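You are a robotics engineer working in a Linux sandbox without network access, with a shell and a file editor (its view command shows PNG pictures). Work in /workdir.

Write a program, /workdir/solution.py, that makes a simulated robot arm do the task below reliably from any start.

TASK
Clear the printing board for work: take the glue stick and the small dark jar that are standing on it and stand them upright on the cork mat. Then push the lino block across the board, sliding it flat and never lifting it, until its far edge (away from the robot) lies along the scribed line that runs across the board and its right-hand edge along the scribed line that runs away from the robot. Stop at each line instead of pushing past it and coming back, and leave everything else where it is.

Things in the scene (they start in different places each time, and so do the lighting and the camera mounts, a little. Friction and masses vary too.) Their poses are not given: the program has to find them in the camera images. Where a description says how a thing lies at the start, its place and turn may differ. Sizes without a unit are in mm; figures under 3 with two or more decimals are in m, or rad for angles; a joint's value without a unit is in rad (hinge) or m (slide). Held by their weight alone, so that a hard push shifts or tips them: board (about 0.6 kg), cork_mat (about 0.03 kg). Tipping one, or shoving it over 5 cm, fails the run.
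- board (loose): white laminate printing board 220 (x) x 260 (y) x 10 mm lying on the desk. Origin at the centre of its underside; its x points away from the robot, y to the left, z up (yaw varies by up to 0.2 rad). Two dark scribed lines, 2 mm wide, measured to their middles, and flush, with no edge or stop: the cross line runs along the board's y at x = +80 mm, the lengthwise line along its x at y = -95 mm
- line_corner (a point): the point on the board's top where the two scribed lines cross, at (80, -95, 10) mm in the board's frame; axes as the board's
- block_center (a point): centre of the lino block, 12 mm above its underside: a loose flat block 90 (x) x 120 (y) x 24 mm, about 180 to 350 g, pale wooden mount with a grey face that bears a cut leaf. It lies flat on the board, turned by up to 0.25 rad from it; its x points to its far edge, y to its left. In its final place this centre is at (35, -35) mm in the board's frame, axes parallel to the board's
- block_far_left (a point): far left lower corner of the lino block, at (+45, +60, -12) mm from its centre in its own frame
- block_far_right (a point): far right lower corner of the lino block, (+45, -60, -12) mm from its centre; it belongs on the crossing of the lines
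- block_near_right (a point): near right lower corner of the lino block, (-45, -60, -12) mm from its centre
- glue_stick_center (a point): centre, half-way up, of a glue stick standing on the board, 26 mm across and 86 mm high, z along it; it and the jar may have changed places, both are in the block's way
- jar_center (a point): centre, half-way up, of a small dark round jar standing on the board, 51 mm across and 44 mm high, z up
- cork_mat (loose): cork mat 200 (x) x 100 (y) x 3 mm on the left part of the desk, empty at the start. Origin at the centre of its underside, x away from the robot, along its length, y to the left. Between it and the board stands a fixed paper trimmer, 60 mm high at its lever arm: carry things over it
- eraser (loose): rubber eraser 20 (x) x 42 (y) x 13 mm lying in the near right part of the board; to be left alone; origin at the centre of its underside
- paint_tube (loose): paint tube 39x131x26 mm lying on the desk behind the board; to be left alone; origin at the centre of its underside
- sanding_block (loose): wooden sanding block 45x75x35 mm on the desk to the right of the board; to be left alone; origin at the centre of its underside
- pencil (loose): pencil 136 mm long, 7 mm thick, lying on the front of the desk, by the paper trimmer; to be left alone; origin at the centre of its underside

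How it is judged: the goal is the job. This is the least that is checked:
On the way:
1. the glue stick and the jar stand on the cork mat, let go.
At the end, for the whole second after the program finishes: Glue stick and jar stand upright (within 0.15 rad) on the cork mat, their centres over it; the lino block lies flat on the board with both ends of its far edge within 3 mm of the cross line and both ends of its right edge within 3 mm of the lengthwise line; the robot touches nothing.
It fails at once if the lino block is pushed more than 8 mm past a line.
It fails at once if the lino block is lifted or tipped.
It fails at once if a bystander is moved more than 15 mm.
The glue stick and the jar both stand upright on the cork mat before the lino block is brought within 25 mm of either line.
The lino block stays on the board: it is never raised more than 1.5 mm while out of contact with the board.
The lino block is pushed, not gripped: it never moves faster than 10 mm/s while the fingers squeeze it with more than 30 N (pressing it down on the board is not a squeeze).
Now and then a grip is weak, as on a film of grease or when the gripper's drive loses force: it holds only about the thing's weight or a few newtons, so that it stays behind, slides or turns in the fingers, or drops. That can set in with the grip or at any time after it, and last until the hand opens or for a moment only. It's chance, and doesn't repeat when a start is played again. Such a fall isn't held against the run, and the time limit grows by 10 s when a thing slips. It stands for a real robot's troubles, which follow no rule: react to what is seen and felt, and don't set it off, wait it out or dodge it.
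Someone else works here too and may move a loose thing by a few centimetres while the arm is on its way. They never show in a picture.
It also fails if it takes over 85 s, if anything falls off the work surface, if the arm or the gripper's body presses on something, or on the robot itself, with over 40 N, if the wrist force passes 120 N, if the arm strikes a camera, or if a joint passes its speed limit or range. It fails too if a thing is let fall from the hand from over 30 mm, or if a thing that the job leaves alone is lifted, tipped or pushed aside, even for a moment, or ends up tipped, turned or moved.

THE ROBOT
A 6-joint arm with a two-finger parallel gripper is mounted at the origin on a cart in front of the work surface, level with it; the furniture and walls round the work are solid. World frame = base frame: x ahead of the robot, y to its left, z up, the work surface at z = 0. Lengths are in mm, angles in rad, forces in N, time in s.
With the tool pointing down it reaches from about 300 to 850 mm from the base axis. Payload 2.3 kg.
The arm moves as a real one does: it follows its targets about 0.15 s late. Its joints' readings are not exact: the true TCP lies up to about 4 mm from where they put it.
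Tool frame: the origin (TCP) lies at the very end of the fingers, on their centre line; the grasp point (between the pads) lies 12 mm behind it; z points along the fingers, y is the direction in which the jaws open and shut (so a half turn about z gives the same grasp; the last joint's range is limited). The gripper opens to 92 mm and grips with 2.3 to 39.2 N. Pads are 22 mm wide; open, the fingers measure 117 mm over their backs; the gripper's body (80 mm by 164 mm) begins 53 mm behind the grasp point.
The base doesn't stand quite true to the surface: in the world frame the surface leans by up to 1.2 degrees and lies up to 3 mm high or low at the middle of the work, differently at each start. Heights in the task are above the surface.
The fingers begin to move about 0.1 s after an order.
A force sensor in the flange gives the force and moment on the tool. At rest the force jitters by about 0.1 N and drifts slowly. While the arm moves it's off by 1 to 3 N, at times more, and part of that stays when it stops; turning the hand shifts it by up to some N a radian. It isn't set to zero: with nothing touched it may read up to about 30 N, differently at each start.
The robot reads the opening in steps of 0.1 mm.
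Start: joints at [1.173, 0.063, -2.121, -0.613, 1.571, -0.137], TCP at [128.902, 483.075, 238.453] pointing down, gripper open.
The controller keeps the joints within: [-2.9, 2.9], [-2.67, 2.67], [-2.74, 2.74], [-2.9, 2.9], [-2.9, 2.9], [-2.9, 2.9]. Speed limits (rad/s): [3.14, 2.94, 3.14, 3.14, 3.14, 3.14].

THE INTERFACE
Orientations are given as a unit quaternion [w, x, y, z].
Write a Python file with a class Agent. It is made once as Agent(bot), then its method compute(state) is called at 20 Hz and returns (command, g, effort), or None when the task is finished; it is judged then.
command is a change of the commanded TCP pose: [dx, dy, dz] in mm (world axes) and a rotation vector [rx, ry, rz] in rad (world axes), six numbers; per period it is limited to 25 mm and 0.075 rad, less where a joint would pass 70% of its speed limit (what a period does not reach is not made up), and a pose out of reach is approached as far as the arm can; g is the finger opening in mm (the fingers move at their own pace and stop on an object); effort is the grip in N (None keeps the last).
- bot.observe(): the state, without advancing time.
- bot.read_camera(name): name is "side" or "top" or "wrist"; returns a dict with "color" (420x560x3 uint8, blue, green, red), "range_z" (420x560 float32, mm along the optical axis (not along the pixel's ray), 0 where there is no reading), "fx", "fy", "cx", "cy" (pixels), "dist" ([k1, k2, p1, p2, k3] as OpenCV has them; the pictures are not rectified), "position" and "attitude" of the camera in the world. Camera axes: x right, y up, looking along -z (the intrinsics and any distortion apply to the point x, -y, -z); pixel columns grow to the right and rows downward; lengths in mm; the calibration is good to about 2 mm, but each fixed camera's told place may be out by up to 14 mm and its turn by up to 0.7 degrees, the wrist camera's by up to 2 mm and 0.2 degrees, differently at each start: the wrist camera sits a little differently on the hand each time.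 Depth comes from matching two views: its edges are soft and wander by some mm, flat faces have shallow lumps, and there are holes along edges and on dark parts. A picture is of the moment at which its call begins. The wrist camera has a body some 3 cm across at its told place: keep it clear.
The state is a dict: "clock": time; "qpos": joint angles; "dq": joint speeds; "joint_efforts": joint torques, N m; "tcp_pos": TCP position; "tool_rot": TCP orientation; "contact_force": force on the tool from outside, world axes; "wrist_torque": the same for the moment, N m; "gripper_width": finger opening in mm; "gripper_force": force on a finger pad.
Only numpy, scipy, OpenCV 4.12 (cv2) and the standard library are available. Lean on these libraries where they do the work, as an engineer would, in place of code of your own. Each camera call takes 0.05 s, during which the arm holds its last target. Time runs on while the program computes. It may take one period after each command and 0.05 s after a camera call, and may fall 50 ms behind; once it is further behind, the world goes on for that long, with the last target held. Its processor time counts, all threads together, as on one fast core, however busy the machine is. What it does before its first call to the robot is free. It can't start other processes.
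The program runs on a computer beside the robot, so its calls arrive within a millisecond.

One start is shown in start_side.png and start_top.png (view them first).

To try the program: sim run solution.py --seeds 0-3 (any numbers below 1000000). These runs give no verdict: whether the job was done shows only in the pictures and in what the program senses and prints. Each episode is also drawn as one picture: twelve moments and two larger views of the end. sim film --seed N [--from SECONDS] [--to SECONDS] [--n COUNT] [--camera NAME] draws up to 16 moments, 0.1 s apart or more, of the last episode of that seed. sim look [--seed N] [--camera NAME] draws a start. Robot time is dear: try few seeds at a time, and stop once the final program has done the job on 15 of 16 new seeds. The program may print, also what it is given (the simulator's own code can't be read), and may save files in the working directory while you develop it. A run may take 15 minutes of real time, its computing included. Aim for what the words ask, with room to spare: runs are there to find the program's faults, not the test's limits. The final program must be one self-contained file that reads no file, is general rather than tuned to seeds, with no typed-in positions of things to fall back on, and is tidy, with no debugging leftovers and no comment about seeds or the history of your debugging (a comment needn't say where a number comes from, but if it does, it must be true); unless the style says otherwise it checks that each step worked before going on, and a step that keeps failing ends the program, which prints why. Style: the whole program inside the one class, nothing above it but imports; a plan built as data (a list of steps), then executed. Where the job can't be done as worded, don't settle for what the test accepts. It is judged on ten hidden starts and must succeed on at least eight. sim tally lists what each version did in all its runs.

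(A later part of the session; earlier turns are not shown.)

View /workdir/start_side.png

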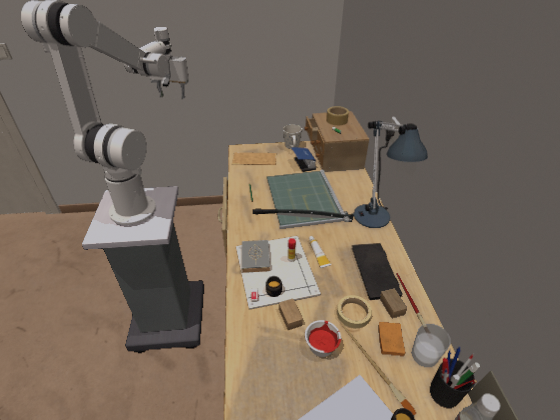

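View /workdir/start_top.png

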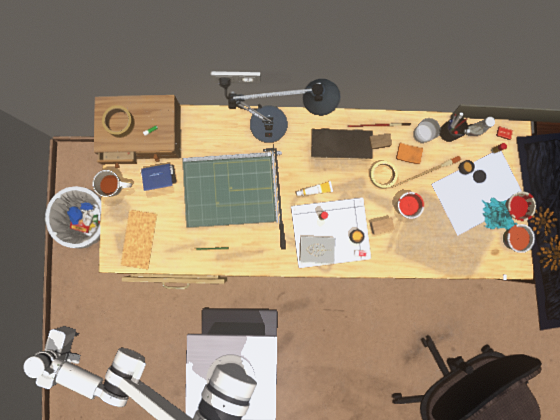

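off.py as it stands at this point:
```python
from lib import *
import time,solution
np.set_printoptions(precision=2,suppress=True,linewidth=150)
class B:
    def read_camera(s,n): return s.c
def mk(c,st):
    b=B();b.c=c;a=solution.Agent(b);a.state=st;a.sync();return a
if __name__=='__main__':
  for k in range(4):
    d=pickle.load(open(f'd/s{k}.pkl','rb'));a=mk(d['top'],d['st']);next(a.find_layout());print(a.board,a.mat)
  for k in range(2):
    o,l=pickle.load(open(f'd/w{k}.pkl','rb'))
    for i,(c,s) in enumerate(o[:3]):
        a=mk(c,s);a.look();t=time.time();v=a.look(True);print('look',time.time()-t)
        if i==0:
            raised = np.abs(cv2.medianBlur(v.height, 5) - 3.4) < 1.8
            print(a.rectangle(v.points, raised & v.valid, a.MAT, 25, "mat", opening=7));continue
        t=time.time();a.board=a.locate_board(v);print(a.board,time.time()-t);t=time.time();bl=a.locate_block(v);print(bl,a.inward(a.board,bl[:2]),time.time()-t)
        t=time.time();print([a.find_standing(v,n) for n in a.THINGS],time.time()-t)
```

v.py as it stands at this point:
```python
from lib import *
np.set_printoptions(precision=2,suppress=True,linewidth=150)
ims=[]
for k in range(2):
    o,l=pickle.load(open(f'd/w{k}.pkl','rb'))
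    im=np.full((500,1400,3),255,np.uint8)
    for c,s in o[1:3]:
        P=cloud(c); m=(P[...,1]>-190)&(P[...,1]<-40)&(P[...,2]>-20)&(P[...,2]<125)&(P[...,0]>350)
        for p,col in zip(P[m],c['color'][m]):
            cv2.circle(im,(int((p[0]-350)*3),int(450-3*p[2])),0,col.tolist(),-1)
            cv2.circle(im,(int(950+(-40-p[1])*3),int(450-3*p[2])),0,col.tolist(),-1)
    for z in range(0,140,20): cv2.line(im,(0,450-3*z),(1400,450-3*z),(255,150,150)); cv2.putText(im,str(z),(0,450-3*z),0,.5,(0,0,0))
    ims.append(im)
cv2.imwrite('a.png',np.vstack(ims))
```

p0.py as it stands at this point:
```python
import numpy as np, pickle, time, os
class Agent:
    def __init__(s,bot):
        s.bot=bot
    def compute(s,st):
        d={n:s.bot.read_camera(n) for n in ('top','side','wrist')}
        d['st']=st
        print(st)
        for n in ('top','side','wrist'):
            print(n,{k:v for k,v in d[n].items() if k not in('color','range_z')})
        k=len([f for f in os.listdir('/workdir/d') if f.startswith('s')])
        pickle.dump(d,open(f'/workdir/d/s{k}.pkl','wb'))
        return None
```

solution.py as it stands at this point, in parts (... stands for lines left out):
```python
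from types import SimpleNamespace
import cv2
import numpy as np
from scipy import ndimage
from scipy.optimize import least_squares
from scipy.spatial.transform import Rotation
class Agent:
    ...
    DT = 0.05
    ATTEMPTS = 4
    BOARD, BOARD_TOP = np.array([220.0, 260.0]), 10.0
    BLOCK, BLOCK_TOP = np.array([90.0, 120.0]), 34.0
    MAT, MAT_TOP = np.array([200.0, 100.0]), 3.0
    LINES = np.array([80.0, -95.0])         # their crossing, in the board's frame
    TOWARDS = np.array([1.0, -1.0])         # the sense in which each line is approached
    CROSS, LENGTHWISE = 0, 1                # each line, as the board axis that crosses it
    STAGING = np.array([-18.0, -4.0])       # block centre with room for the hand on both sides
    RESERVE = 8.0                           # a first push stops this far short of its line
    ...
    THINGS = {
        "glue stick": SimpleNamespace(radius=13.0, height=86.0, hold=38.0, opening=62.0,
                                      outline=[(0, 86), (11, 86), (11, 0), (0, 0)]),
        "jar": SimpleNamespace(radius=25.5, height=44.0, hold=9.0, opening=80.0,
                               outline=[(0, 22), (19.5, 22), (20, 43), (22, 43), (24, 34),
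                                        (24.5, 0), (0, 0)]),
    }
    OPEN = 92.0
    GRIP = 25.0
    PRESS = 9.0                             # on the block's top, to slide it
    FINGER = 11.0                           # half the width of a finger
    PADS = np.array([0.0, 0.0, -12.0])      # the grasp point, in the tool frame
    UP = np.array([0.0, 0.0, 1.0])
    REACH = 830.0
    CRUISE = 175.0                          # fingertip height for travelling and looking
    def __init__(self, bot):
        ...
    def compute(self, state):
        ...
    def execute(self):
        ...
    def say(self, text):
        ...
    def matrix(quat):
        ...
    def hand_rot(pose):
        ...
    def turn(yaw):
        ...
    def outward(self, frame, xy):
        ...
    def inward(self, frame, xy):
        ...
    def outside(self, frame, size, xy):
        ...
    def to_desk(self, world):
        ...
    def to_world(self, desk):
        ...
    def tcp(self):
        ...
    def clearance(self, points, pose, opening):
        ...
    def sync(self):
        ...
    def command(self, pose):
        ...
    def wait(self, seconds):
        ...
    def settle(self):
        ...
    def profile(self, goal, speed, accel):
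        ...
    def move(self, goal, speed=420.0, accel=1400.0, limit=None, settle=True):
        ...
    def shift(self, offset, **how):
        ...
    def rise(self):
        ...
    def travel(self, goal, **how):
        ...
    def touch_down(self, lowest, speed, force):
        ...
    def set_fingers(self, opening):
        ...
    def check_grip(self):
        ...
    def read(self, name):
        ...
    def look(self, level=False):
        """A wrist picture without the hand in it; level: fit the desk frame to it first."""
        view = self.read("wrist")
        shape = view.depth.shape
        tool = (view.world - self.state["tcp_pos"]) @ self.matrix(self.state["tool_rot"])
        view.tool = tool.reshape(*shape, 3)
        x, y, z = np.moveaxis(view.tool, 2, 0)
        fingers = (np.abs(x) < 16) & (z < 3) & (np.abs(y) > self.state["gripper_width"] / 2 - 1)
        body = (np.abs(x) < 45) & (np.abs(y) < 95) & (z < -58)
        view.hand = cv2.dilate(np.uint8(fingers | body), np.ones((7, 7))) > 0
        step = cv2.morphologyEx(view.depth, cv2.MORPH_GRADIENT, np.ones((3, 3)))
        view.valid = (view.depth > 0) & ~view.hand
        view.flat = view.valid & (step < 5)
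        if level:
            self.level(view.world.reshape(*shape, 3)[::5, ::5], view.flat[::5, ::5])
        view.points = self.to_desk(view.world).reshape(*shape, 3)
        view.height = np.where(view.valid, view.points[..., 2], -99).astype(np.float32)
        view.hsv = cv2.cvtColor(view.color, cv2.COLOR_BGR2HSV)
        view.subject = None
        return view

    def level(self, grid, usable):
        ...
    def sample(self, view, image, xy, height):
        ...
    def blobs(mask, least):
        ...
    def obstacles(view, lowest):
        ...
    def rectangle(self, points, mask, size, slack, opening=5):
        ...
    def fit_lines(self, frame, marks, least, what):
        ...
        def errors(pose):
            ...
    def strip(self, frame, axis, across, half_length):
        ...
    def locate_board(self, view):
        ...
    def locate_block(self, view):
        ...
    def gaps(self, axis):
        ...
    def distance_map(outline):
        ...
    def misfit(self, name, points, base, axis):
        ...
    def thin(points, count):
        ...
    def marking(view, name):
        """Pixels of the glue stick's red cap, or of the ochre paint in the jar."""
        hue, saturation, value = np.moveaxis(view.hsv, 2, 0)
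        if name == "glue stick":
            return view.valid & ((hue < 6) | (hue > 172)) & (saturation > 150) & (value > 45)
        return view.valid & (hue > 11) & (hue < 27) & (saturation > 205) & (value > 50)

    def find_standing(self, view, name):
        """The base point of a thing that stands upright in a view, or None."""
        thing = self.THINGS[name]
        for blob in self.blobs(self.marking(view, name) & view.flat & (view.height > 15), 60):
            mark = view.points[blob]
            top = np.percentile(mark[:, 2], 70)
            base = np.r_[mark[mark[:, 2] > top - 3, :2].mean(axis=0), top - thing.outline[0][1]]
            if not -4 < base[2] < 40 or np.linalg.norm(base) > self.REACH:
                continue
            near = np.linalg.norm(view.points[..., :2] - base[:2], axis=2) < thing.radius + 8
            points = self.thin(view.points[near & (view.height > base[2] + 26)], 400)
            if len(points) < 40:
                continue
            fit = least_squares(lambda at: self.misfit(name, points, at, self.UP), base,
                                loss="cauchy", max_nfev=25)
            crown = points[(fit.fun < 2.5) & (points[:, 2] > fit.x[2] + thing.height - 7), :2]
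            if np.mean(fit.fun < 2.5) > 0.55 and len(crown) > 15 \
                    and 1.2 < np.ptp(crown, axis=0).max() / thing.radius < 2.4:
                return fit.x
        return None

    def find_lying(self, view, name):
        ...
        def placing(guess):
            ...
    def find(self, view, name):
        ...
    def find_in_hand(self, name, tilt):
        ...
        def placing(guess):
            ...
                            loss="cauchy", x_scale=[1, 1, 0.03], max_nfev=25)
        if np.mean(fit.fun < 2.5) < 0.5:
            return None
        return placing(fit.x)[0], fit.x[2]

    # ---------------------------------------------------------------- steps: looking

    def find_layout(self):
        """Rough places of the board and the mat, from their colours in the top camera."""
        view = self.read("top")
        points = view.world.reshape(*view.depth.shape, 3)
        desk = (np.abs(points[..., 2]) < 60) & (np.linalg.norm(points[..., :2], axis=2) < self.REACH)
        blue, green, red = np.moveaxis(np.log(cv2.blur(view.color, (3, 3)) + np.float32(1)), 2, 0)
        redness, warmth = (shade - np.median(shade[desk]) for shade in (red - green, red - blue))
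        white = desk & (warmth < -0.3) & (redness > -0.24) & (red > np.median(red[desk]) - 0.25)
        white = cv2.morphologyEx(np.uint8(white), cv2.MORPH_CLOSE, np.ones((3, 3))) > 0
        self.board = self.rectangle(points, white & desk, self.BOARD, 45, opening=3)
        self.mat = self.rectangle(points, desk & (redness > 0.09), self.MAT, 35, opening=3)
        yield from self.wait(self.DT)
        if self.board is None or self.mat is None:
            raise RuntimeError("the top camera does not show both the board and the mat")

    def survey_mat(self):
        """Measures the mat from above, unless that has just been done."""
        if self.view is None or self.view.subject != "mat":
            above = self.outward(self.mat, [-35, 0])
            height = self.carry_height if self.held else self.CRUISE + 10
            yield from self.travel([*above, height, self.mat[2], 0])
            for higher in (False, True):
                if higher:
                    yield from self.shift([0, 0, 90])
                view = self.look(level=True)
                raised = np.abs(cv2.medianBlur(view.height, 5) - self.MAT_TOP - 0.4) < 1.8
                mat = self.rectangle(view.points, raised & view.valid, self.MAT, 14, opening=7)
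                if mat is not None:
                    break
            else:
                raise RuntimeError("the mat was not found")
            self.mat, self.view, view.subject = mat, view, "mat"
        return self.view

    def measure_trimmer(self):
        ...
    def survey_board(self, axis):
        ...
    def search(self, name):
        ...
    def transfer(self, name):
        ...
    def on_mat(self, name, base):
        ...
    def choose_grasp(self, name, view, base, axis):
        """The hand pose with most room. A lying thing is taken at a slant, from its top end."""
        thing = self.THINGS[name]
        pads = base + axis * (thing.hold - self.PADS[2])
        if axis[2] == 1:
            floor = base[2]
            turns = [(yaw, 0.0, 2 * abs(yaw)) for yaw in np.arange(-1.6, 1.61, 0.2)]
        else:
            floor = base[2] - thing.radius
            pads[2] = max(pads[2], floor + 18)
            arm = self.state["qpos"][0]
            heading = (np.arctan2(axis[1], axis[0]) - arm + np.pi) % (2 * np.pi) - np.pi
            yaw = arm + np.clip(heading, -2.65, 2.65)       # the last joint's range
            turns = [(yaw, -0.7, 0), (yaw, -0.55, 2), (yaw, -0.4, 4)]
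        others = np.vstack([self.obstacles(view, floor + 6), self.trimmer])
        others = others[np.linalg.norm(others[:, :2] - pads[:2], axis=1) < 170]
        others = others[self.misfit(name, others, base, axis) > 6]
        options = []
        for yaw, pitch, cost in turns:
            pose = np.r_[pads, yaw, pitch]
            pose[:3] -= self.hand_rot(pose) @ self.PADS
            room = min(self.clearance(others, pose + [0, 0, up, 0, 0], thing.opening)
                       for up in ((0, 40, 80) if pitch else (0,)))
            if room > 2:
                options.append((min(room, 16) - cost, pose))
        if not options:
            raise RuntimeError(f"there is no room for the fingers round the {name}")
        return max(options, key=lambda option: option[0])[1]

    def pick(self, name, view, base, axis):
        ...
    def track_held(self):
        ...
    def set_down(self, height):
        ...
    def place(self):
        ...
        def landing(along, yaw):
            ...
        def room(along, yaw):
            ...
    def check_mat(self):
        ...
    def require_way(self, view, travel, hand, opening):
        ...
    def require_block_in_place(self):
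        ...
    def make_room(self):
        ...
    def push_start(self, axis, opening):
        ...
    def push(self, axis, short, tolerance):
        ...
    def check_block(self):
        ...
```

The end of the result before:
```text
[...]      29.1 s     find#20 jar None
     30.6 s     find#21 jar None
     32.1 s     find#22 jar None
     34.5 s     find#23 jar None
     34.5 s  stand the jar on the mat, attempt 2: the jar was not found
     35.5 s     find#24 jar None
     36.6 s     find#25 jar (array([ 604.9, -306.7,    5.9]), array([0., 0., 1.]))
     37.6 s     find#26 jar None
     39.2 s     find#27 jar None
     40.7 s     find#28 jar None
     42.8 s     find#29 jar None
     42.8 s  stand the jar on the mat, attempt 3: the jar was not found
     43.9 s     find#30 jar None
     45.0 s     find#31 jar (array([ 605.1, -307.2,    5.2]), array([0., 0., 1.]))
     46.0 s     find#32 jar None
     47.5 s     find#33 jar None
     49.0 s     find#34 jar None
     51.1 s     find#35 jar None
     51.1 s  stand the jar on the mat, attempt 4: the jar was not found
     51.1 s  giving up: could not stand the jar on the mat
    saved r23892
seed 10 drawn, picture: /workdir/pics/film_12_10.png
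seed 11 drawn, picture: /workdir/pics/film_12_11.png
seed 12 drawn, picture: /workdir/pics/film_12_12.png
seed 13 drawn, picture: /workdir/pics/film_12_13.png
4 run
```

```bash
cd /workdir; cat > v.py <<'E'
from off import *
def load(tag,i):
    log,shots=pickle.load(open(f'd/{tag}.pkl','rb'));n,c,st,dr,dh=shots[i];a=mk(c,st);a.desk_rot,a.desk_height=dr,dh;a.sync();return a,c
ims=[]
a,c=load('r28431',0)
view=a.read('top');points = view.world.reshape(*view.depth.shape, 3)
desk = (np.abs(points[..., 2]) < 60) & (np.linalg.norm(points[..., :2], axis=2) < 830)
blue, green, red = np.moveaxis(np.log(cv2.blur(view.color, (3, 3)) + np.float32(1)), 2, 0)
redness, warmth = (shade - np.median(shade[desk]) for shade in (red - green, red - blue))
white = desk & (warmth < -0.3) & (redness > -0.24) & (red > np.median(red[desk]) - 0.25)
ims+=[c['color'],np.uint8(np.dstack([white,desk,desk&(redness>.09)])*200),hm(redness,-.3,.3)]
for tag,i in(('r37265',12),('r23892',12)):
    a,c=load(tag,i);v=a.look(True);ims+=[c['color'],hm(v.height,0,60),np.uint8(np.dstack([v.flat,a.marking(v,'jar'),v.hand])*200)]
cv2.imwrite('a.png',np.vstack([np.hstack(ims[i:i+3]) for i in(0,3,6)]))
E
python3 v.py
```

View /workdir/a.png

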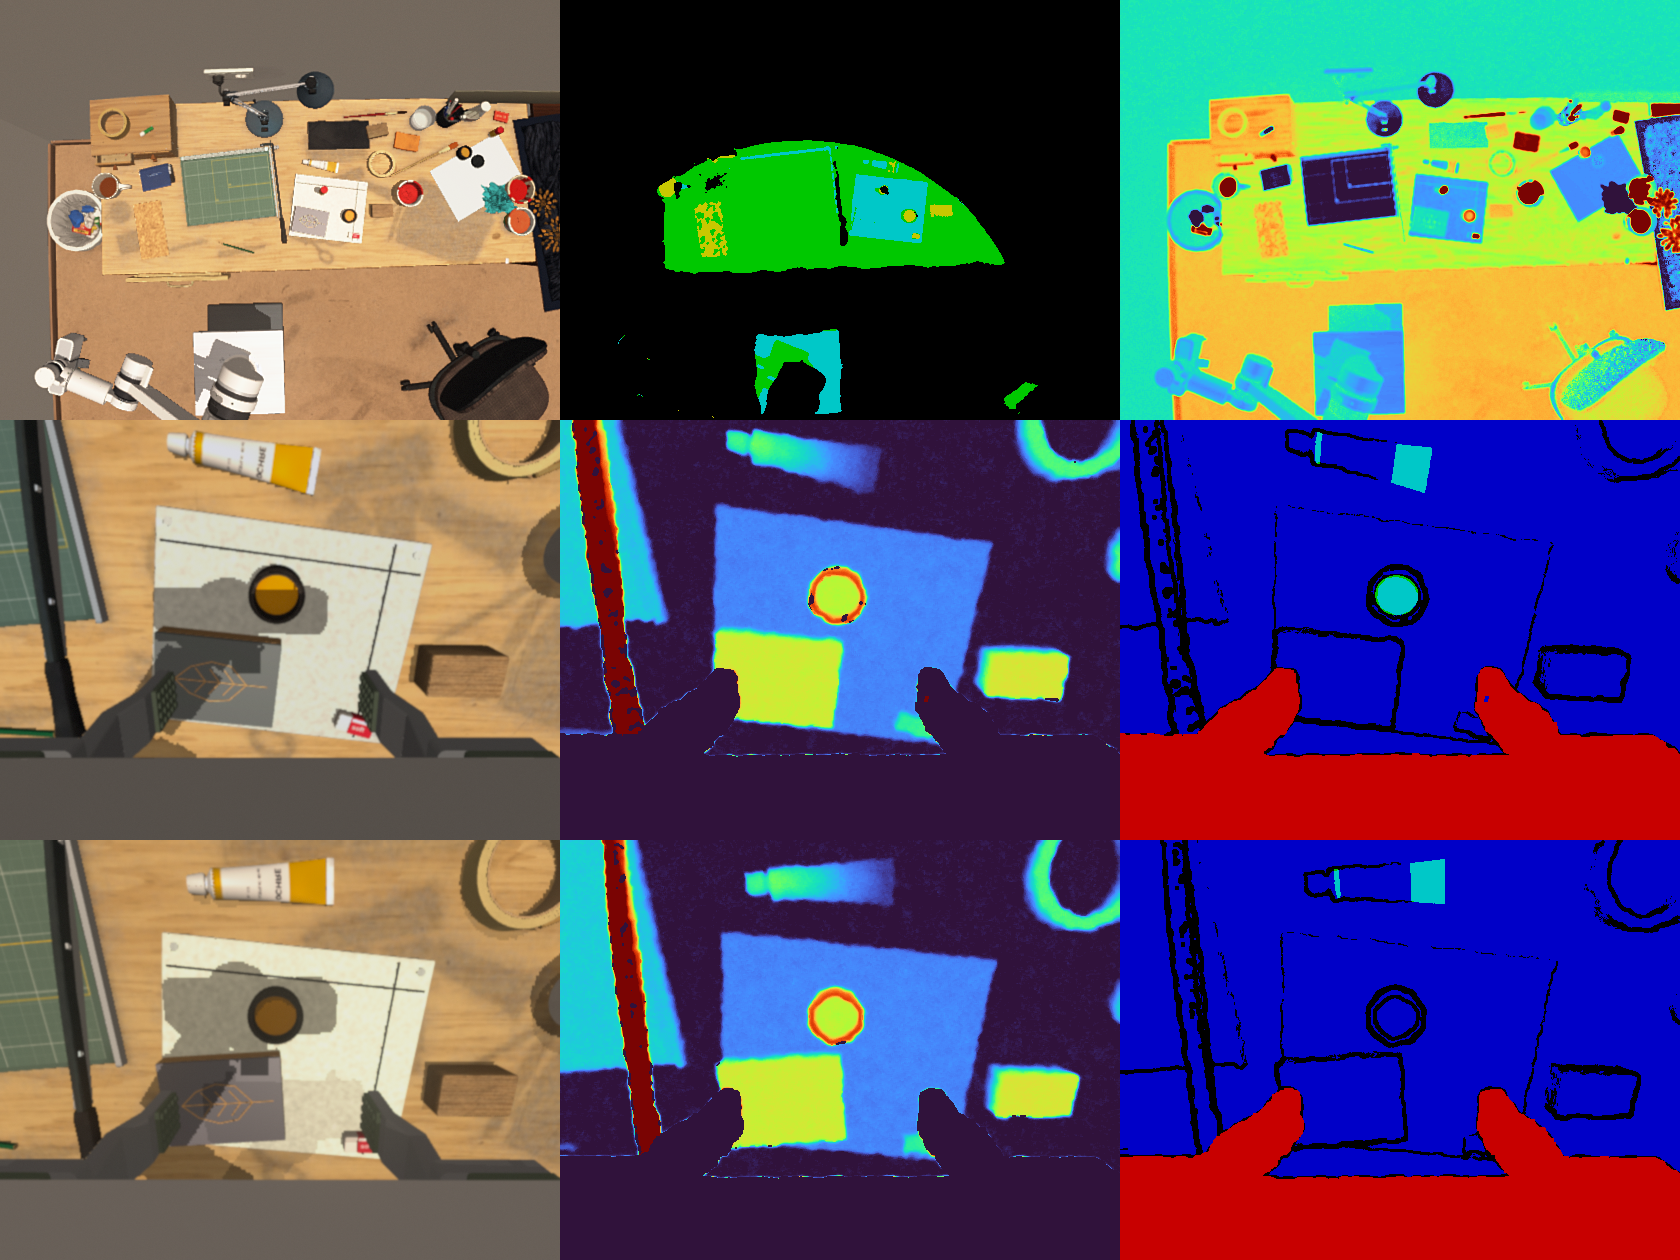

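```bash
cd /workdir; cat > edlib.py <<'E'
s=open('solution.py').read()
def rep(a,b):
    global s
    assert s.count(a)==1,(s.count(a),a); s=s.replace(a,b)
def between(a,b,new):
    global s
    i=s.index(a); j=s.index(b,i) if b else len(s); s=s[:i]+new+s[j:]
def save(): open('solution.py','w').write(s)
E
cat > ed.py <<'E'
from edlib import *
between("    def find_layout(","    def survey_mat(",'''    def find_layout(self):
        """Rough places of the board and the mat, from their colours in the top camera."""
        view = self.read("top")
        yield from self.wait(self.DT)
        cell = 5.0
        grid = np.dstack(np.meshgrid(np.arange(200, self.REACH, cell),
                                     np.arange(-self.REACH, self.REACH, cell), indexing="ij"))
        heights = self.sample(view, view.world[:, 2].reshape(view.depth.shape), grid, 0)
        desk = (np.abs(heights) < 70) & (np.linalg.norm(grid, axis=2) < self.REACH)
        blue, green, red = np.moveaxis(np.log(self.sample(view, view.color, grid, 0) + 1), 2, 0)
        poses = []
        for shade, full, size in ((blue, 0.3, self.BOARD), (red - green, 0.1, self.MAT)):
            likeness = np.clip((shade - np.median(shade[desk])) / full, 0, 1) * desk
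            window = np.dstack(np.mgrid[-40:41, -40:41]) * cell
            best = 0.25, None
            for yaw in np.arange(-0.3, 0.31, 0.05):
                outside = self.outside(np.r_[0, 0, yaw], size, window)
                inner, rim = outside < 0, (outside > 0) & (outside < 30)
                score = cv2.filter2D(likeness, -1, inner / inner.sum() - rim / rim.sum())
                if score.max() > best[0]:
                    best = score.max(), np.r_[grid.reshape(-1, 2)[score.argmax()], yaw]
            if best[1] is None:
                raise RuntimeError("the top camera does not show both the board and the mat")
            poses.append(best[1])
        self.board, self.mat = poses

''')
rep("(saturation > 150) & (value > 45)","(saturation > 120) & (value > 35)")
rep("(hue > 11) & (hue < 27) & (saturation > 205) & (value > 50)","(hue > 9) & (hue < 30) & (saturation > 130) & (value > 40)")
rep("""            if not -4 < base[2] < 40 or np.linalg.norm(base) > self.REACH:
                continue
            near = np.linalg.norm(view.points[..., :2] - base[:2], axis=2) < thing.radius + 8
            points = self.thin(view.points[near & (view.height > base[2] + 26)], 400)
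""","""            if not -4 < base[2] < 40 or np.linalg.norm(base) > self.REACH \\
                    or np.ptp(mark[:, :2], axis=0).max() > 2 * thing.radius + 10:
                continue
            near = np.linalg.norm(view.points[..., :2] - base[:2], axis=2) < thing.radius + 8
            points = self.thin(view.points[near & (blob | (view.height > base[2] + 26))], 400)
""")
rep("""points[:, 2] > fit.x[2] + thing.height - 7), :2]""","""points[:, 2] > fit.x[2] + thing.height - 10), :2]""")
rep('''self.state["gripper_width"] / 2 - 1)''','''self.state["gripper_width"] / 2 - 3.5)''')
rep("self.obstacles(view, floor + 6)","self.obstacles(view, floor + 7)")
save()
E
python3 ed.py; cat > reg.py <<'E'
from off import *
import glob,sys
solution.Agent.say=lambda s,t:None
for f in sorted(glob.glob('d/r*.pkl')):
    log,shots=pickle.load(open(f,'rb'));print(f)
    a=mk(*shots[0][1:3]);t=time.time();list(a.find_layout());print(' ',a.board,a.mat,time.time()-t)
    for i,(n,c,st,dr,dh) in enumerate(shots):
        if n!='wrist' or st['tcp_pos'][2]<70 or i>22 or st['gripper_force']>2: continue
        a=mk(c,st);a.desk_rot,a.desk_height=dr,dh;a.sync();v=a.look(st['tcp_pos'][2]>160);t=time.time()
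        r=[a.find(v,n) for n in a.THINGS];print('   ',i,st['tcp_pos'].round(),[x and (x[0].round(1).tolist(),int(x[1][2])) for x in r],round(time.time()-t,2))
for k in range(4):
    d=pickle.load(open(f'd/s{k}.pkl','rb'));a=mk(d['top'],d['st']);list(a.find_layout());print(a.board,a.mat)
E
OMP_NUM_THREADS=1 python3 reg.py
```

```text
d/r23892.pkl
  [ 575.  -315.    -0.1] [505.  350.   -0.2] 0.16219258308410645
    1 [471. 350. 185.] [None, None] 0.04
    2 [ 571. -252.  244.] [([543.5, -407.2, 10.1], 1), ([604.8, -309.2, 10.0], 1)] 0.04
    3 [ 522. -408.  173.] [([546.2, -409.6, 10.0], 1), ([607.0, -308.0, 9.6], 1)] 0.05
    4 [ 548. -411.  122.] [([546.4, -409.3, 9.9], 1), ([607.1, -308.3, 9.6], 1)] 0.05
    11 [435. 314. 188.] [([418.8, 316.6, 3.0], 1), None] 0.03
    12 [ 583. -309.  174.] [None, ([605.5, -307.9, 10.1], 1)] 0.02
    13 [ 609. -312.  302.] [None, ([604.1, -306.8, 10.0], 1)] 0.06
    14 [ 583. -309.  174.] [None, ([605.5, -307.9, 10.0], 1)] 0.02
    15 [517. -11. 306.] [([420.0, 321.2, 2.6], 1), ([603.3, -308.9, 9.3], 1)] 0.05
    16 [473. 304. 309.] [([417.5, 318.1, 2.1], 1), None] 0.06
    17 [ 563. -320.  303.] [None, ([604.2, -308.1, 10.4], 1)] 0.1
    18 [ 582. -310.  175.] [None, ([605.7, -307.8, 10.0], 1)] 0.02
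    19 [ 609. -310.  301.] [None, ([604.4, -306.9, 10.0], 1)] 0.1
    20 [ 584. -309.  174.] [None, ([605.8, -307.9, 10.0], 1)] 0.02
    21 [517. -11. 306.] [([420.8, 320.0, 2.5], 1), ([603.5, -308.6, 9.7], 1)] 0.04
    22 [473. 304. 309.] [([417.7, 317.5, 2.3], 1), ([659.1, 450.3, 15.4], 1)] 0.04
d/r28431.pkl
  [ 575.   -325.     -0.15] [515.  315.    0.1] 0.12257695198059082
d/r3246.pkl
  [ 535.   -320.     -0.15] [510.  360.   -0.2] 0.13896656036376953
    1 [469. 363. 185.] [None, None] 0.1
    2 [ 532. -259.  241.] [([521.2, -394.3, 9.9], 1), ([577.2, -302.3, 10.2], 1)] 0.03
    3 [ 497. -397.  167.] [([523.0, -396.3, 10.3], 1), ([579.5, -301.4, 9.7], 1)] 0.03
    4 [ 523. -399.  115.] [([523.4, -396.3, 10.4], 1), ([579.2, -301.7, 10.1], 1)] 0.04
    10 [469. 345. 187.] [([460.7, 349.0, 3.1], 1), None] 0.07
    11 [ 553. -304.  170.] [None, ([577.5, -301.7, 10.1], 1)] 0.06
    12 [ 578. -304.   96.] [None, ([578.1, -301.7, 10.3], 1)] 0.02
    18 [473. 345. 187.] [([461.2, 349.1, 3.2], 1), ([556.8, 330.7, 3.0], 1)] 0.05
    19 [470. 345. 187.] [([461.2, 349.4, 3.1], 1), ([556.8, 330.7, 3.1], 1)] 0.05
    20 [470. 345. 187.] [([460.7, 349.1, 3.1], 1), ([556.6, 331.3, 3.0], 1)] 0.05
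    21 [ 485. -355.  170.] [None, None] 0.17
d/r37265.pkl
  [ 535.   -320.     -0.15] [505.   285.    -0.15] 0.16855883598327637
    1 [471. 292. 185.] [None, None] 0.07
    2 [ 528. -252.  245.] [([518.5, -392.3, 9.9], 1), ([581.7, -322.2, 9.9], 1)] 0.04
    3 [ 493. -391.  177.] [([520.4, -394.6, 9.8], 1), ([583.3, -322.2, 9.7], 1)] 0.04
    4 [ 519. -395.  126.] [([519.1, -392.8, 9.9], 1), ([581.8, -321.8, 9.5], 1)] 0.03
    11 [460. 281. 180.] [([448.8, 283.3, 2.7], 1), None] 0.07
    12 [ 555. -320.  175.] [None, ([582.2, -322.0, 10.0], 1)] 0.05
    13 [ 556. -321.  178.] [None, ([581.9, -322.0, 10.1], 1)] 0.05
    14 [ 556. -322.  178.] [None, ([581.9, -322.1, 10.0], 1)] 0.11
    15 [ 556. -322.  178.] [None, ([582.3, -322.3, 10.0], 1)] 0.1
d/r37496.pkl
  [ 545. -355.   -0.] [500.   305.    -0.15] 0.22115707397460938
    1 [462. 308. 185.] [None, None] 0.04
    2 [ 524. -291.  239.] [([597.1, -305.2, 9.9], 1), ([532.5, -407.1, 9.9], 1)] 0.06
    3 [ 570. -308.  172.] [([597.8, -305.2, 9.9], 1), ([532.4, -406.2, 10.1], 1)] 0.04
    4 [ 597. -307.  118.] [([598.4, -305.3, 10.1], 1), ([532.1, -406.7, 10.0], 1)] 0.06
    10 [448. 346. 181.] [([440.8, 349.4, 3.0], 1), None] 0.03
    11 [ 505. -407.  168.] [None, ([533.5, -407.1, 9.9], 1)] 0.1
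    12 [ 532. -409.   94.] [None, ([534.4, -408.3, 10.1], 1)] 0.09
    18 [451. 345. 181.] [([440.9, 349.9, 2.9], 1), ([538.8, 335.7, 2.8], 1)] 0.05
    19 [449. 346. 181.] [([440.4, 349.5, 2.8], 1), ([539.0, 335.9, 2.9], 1)] 0.05
    20 [449. 346. 181.] [([440.8, 349.3, 2.9], 1), ([538.8, 335.6, 2.6], 1)] 0.06
    21 [ 514. -371.  168.] [None, None] 0.09
d/r61332.pkl
  [ 510.  -345.    -0.2] [470.   330.    -0.15] 0.21860194206237793
    1 [439. 337. 185.] [None, None] 0.01
    2 [ 509. -278.  243.] [([586.9, -336.4, 9.8], 1), ([513.8, -415.0, 9.6], 1)] 0.06
    3 [ 562. -336.  173.] [([588.3, -337.8, 9.6], 1), ([514.6, -415.9, 9.9], 1)] 0.05
    4 [ 588. -338.  121.] [([588.7, -338.0, 9.9], 1), ([581.8, -174.2, 58.4], 0)] 0.23
    11 [451. 342. 176.] [([438.3, 342.3, 2.8], 1), None] 0.15
    12 [ 489. -412.  173.] [None, ([515.6, -416.2, 10.0], 1)] 0.11
    13 [ 516. -416.   90.] [None, ([515.8, -416.2, 9.8], 1)] 0.13
    16 [ 491. -416.  171.] [None, ([515.4, -415.3, 9.9], 1)] 0.08
    17 [ 516. -415.   91.] [None, ([516.0, -415.4, 9.8], 1)] 0.16
[ 530.  -365.    -0.2] [505.  325.    0.1]
[ 545. -355.   -0.] [500.   305.    -0.15]
[ 520.  -310.     0.2] [470. 310.  -0.]
[ 535.   -320.     -0.15] [510.  360.   -0.2]
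```

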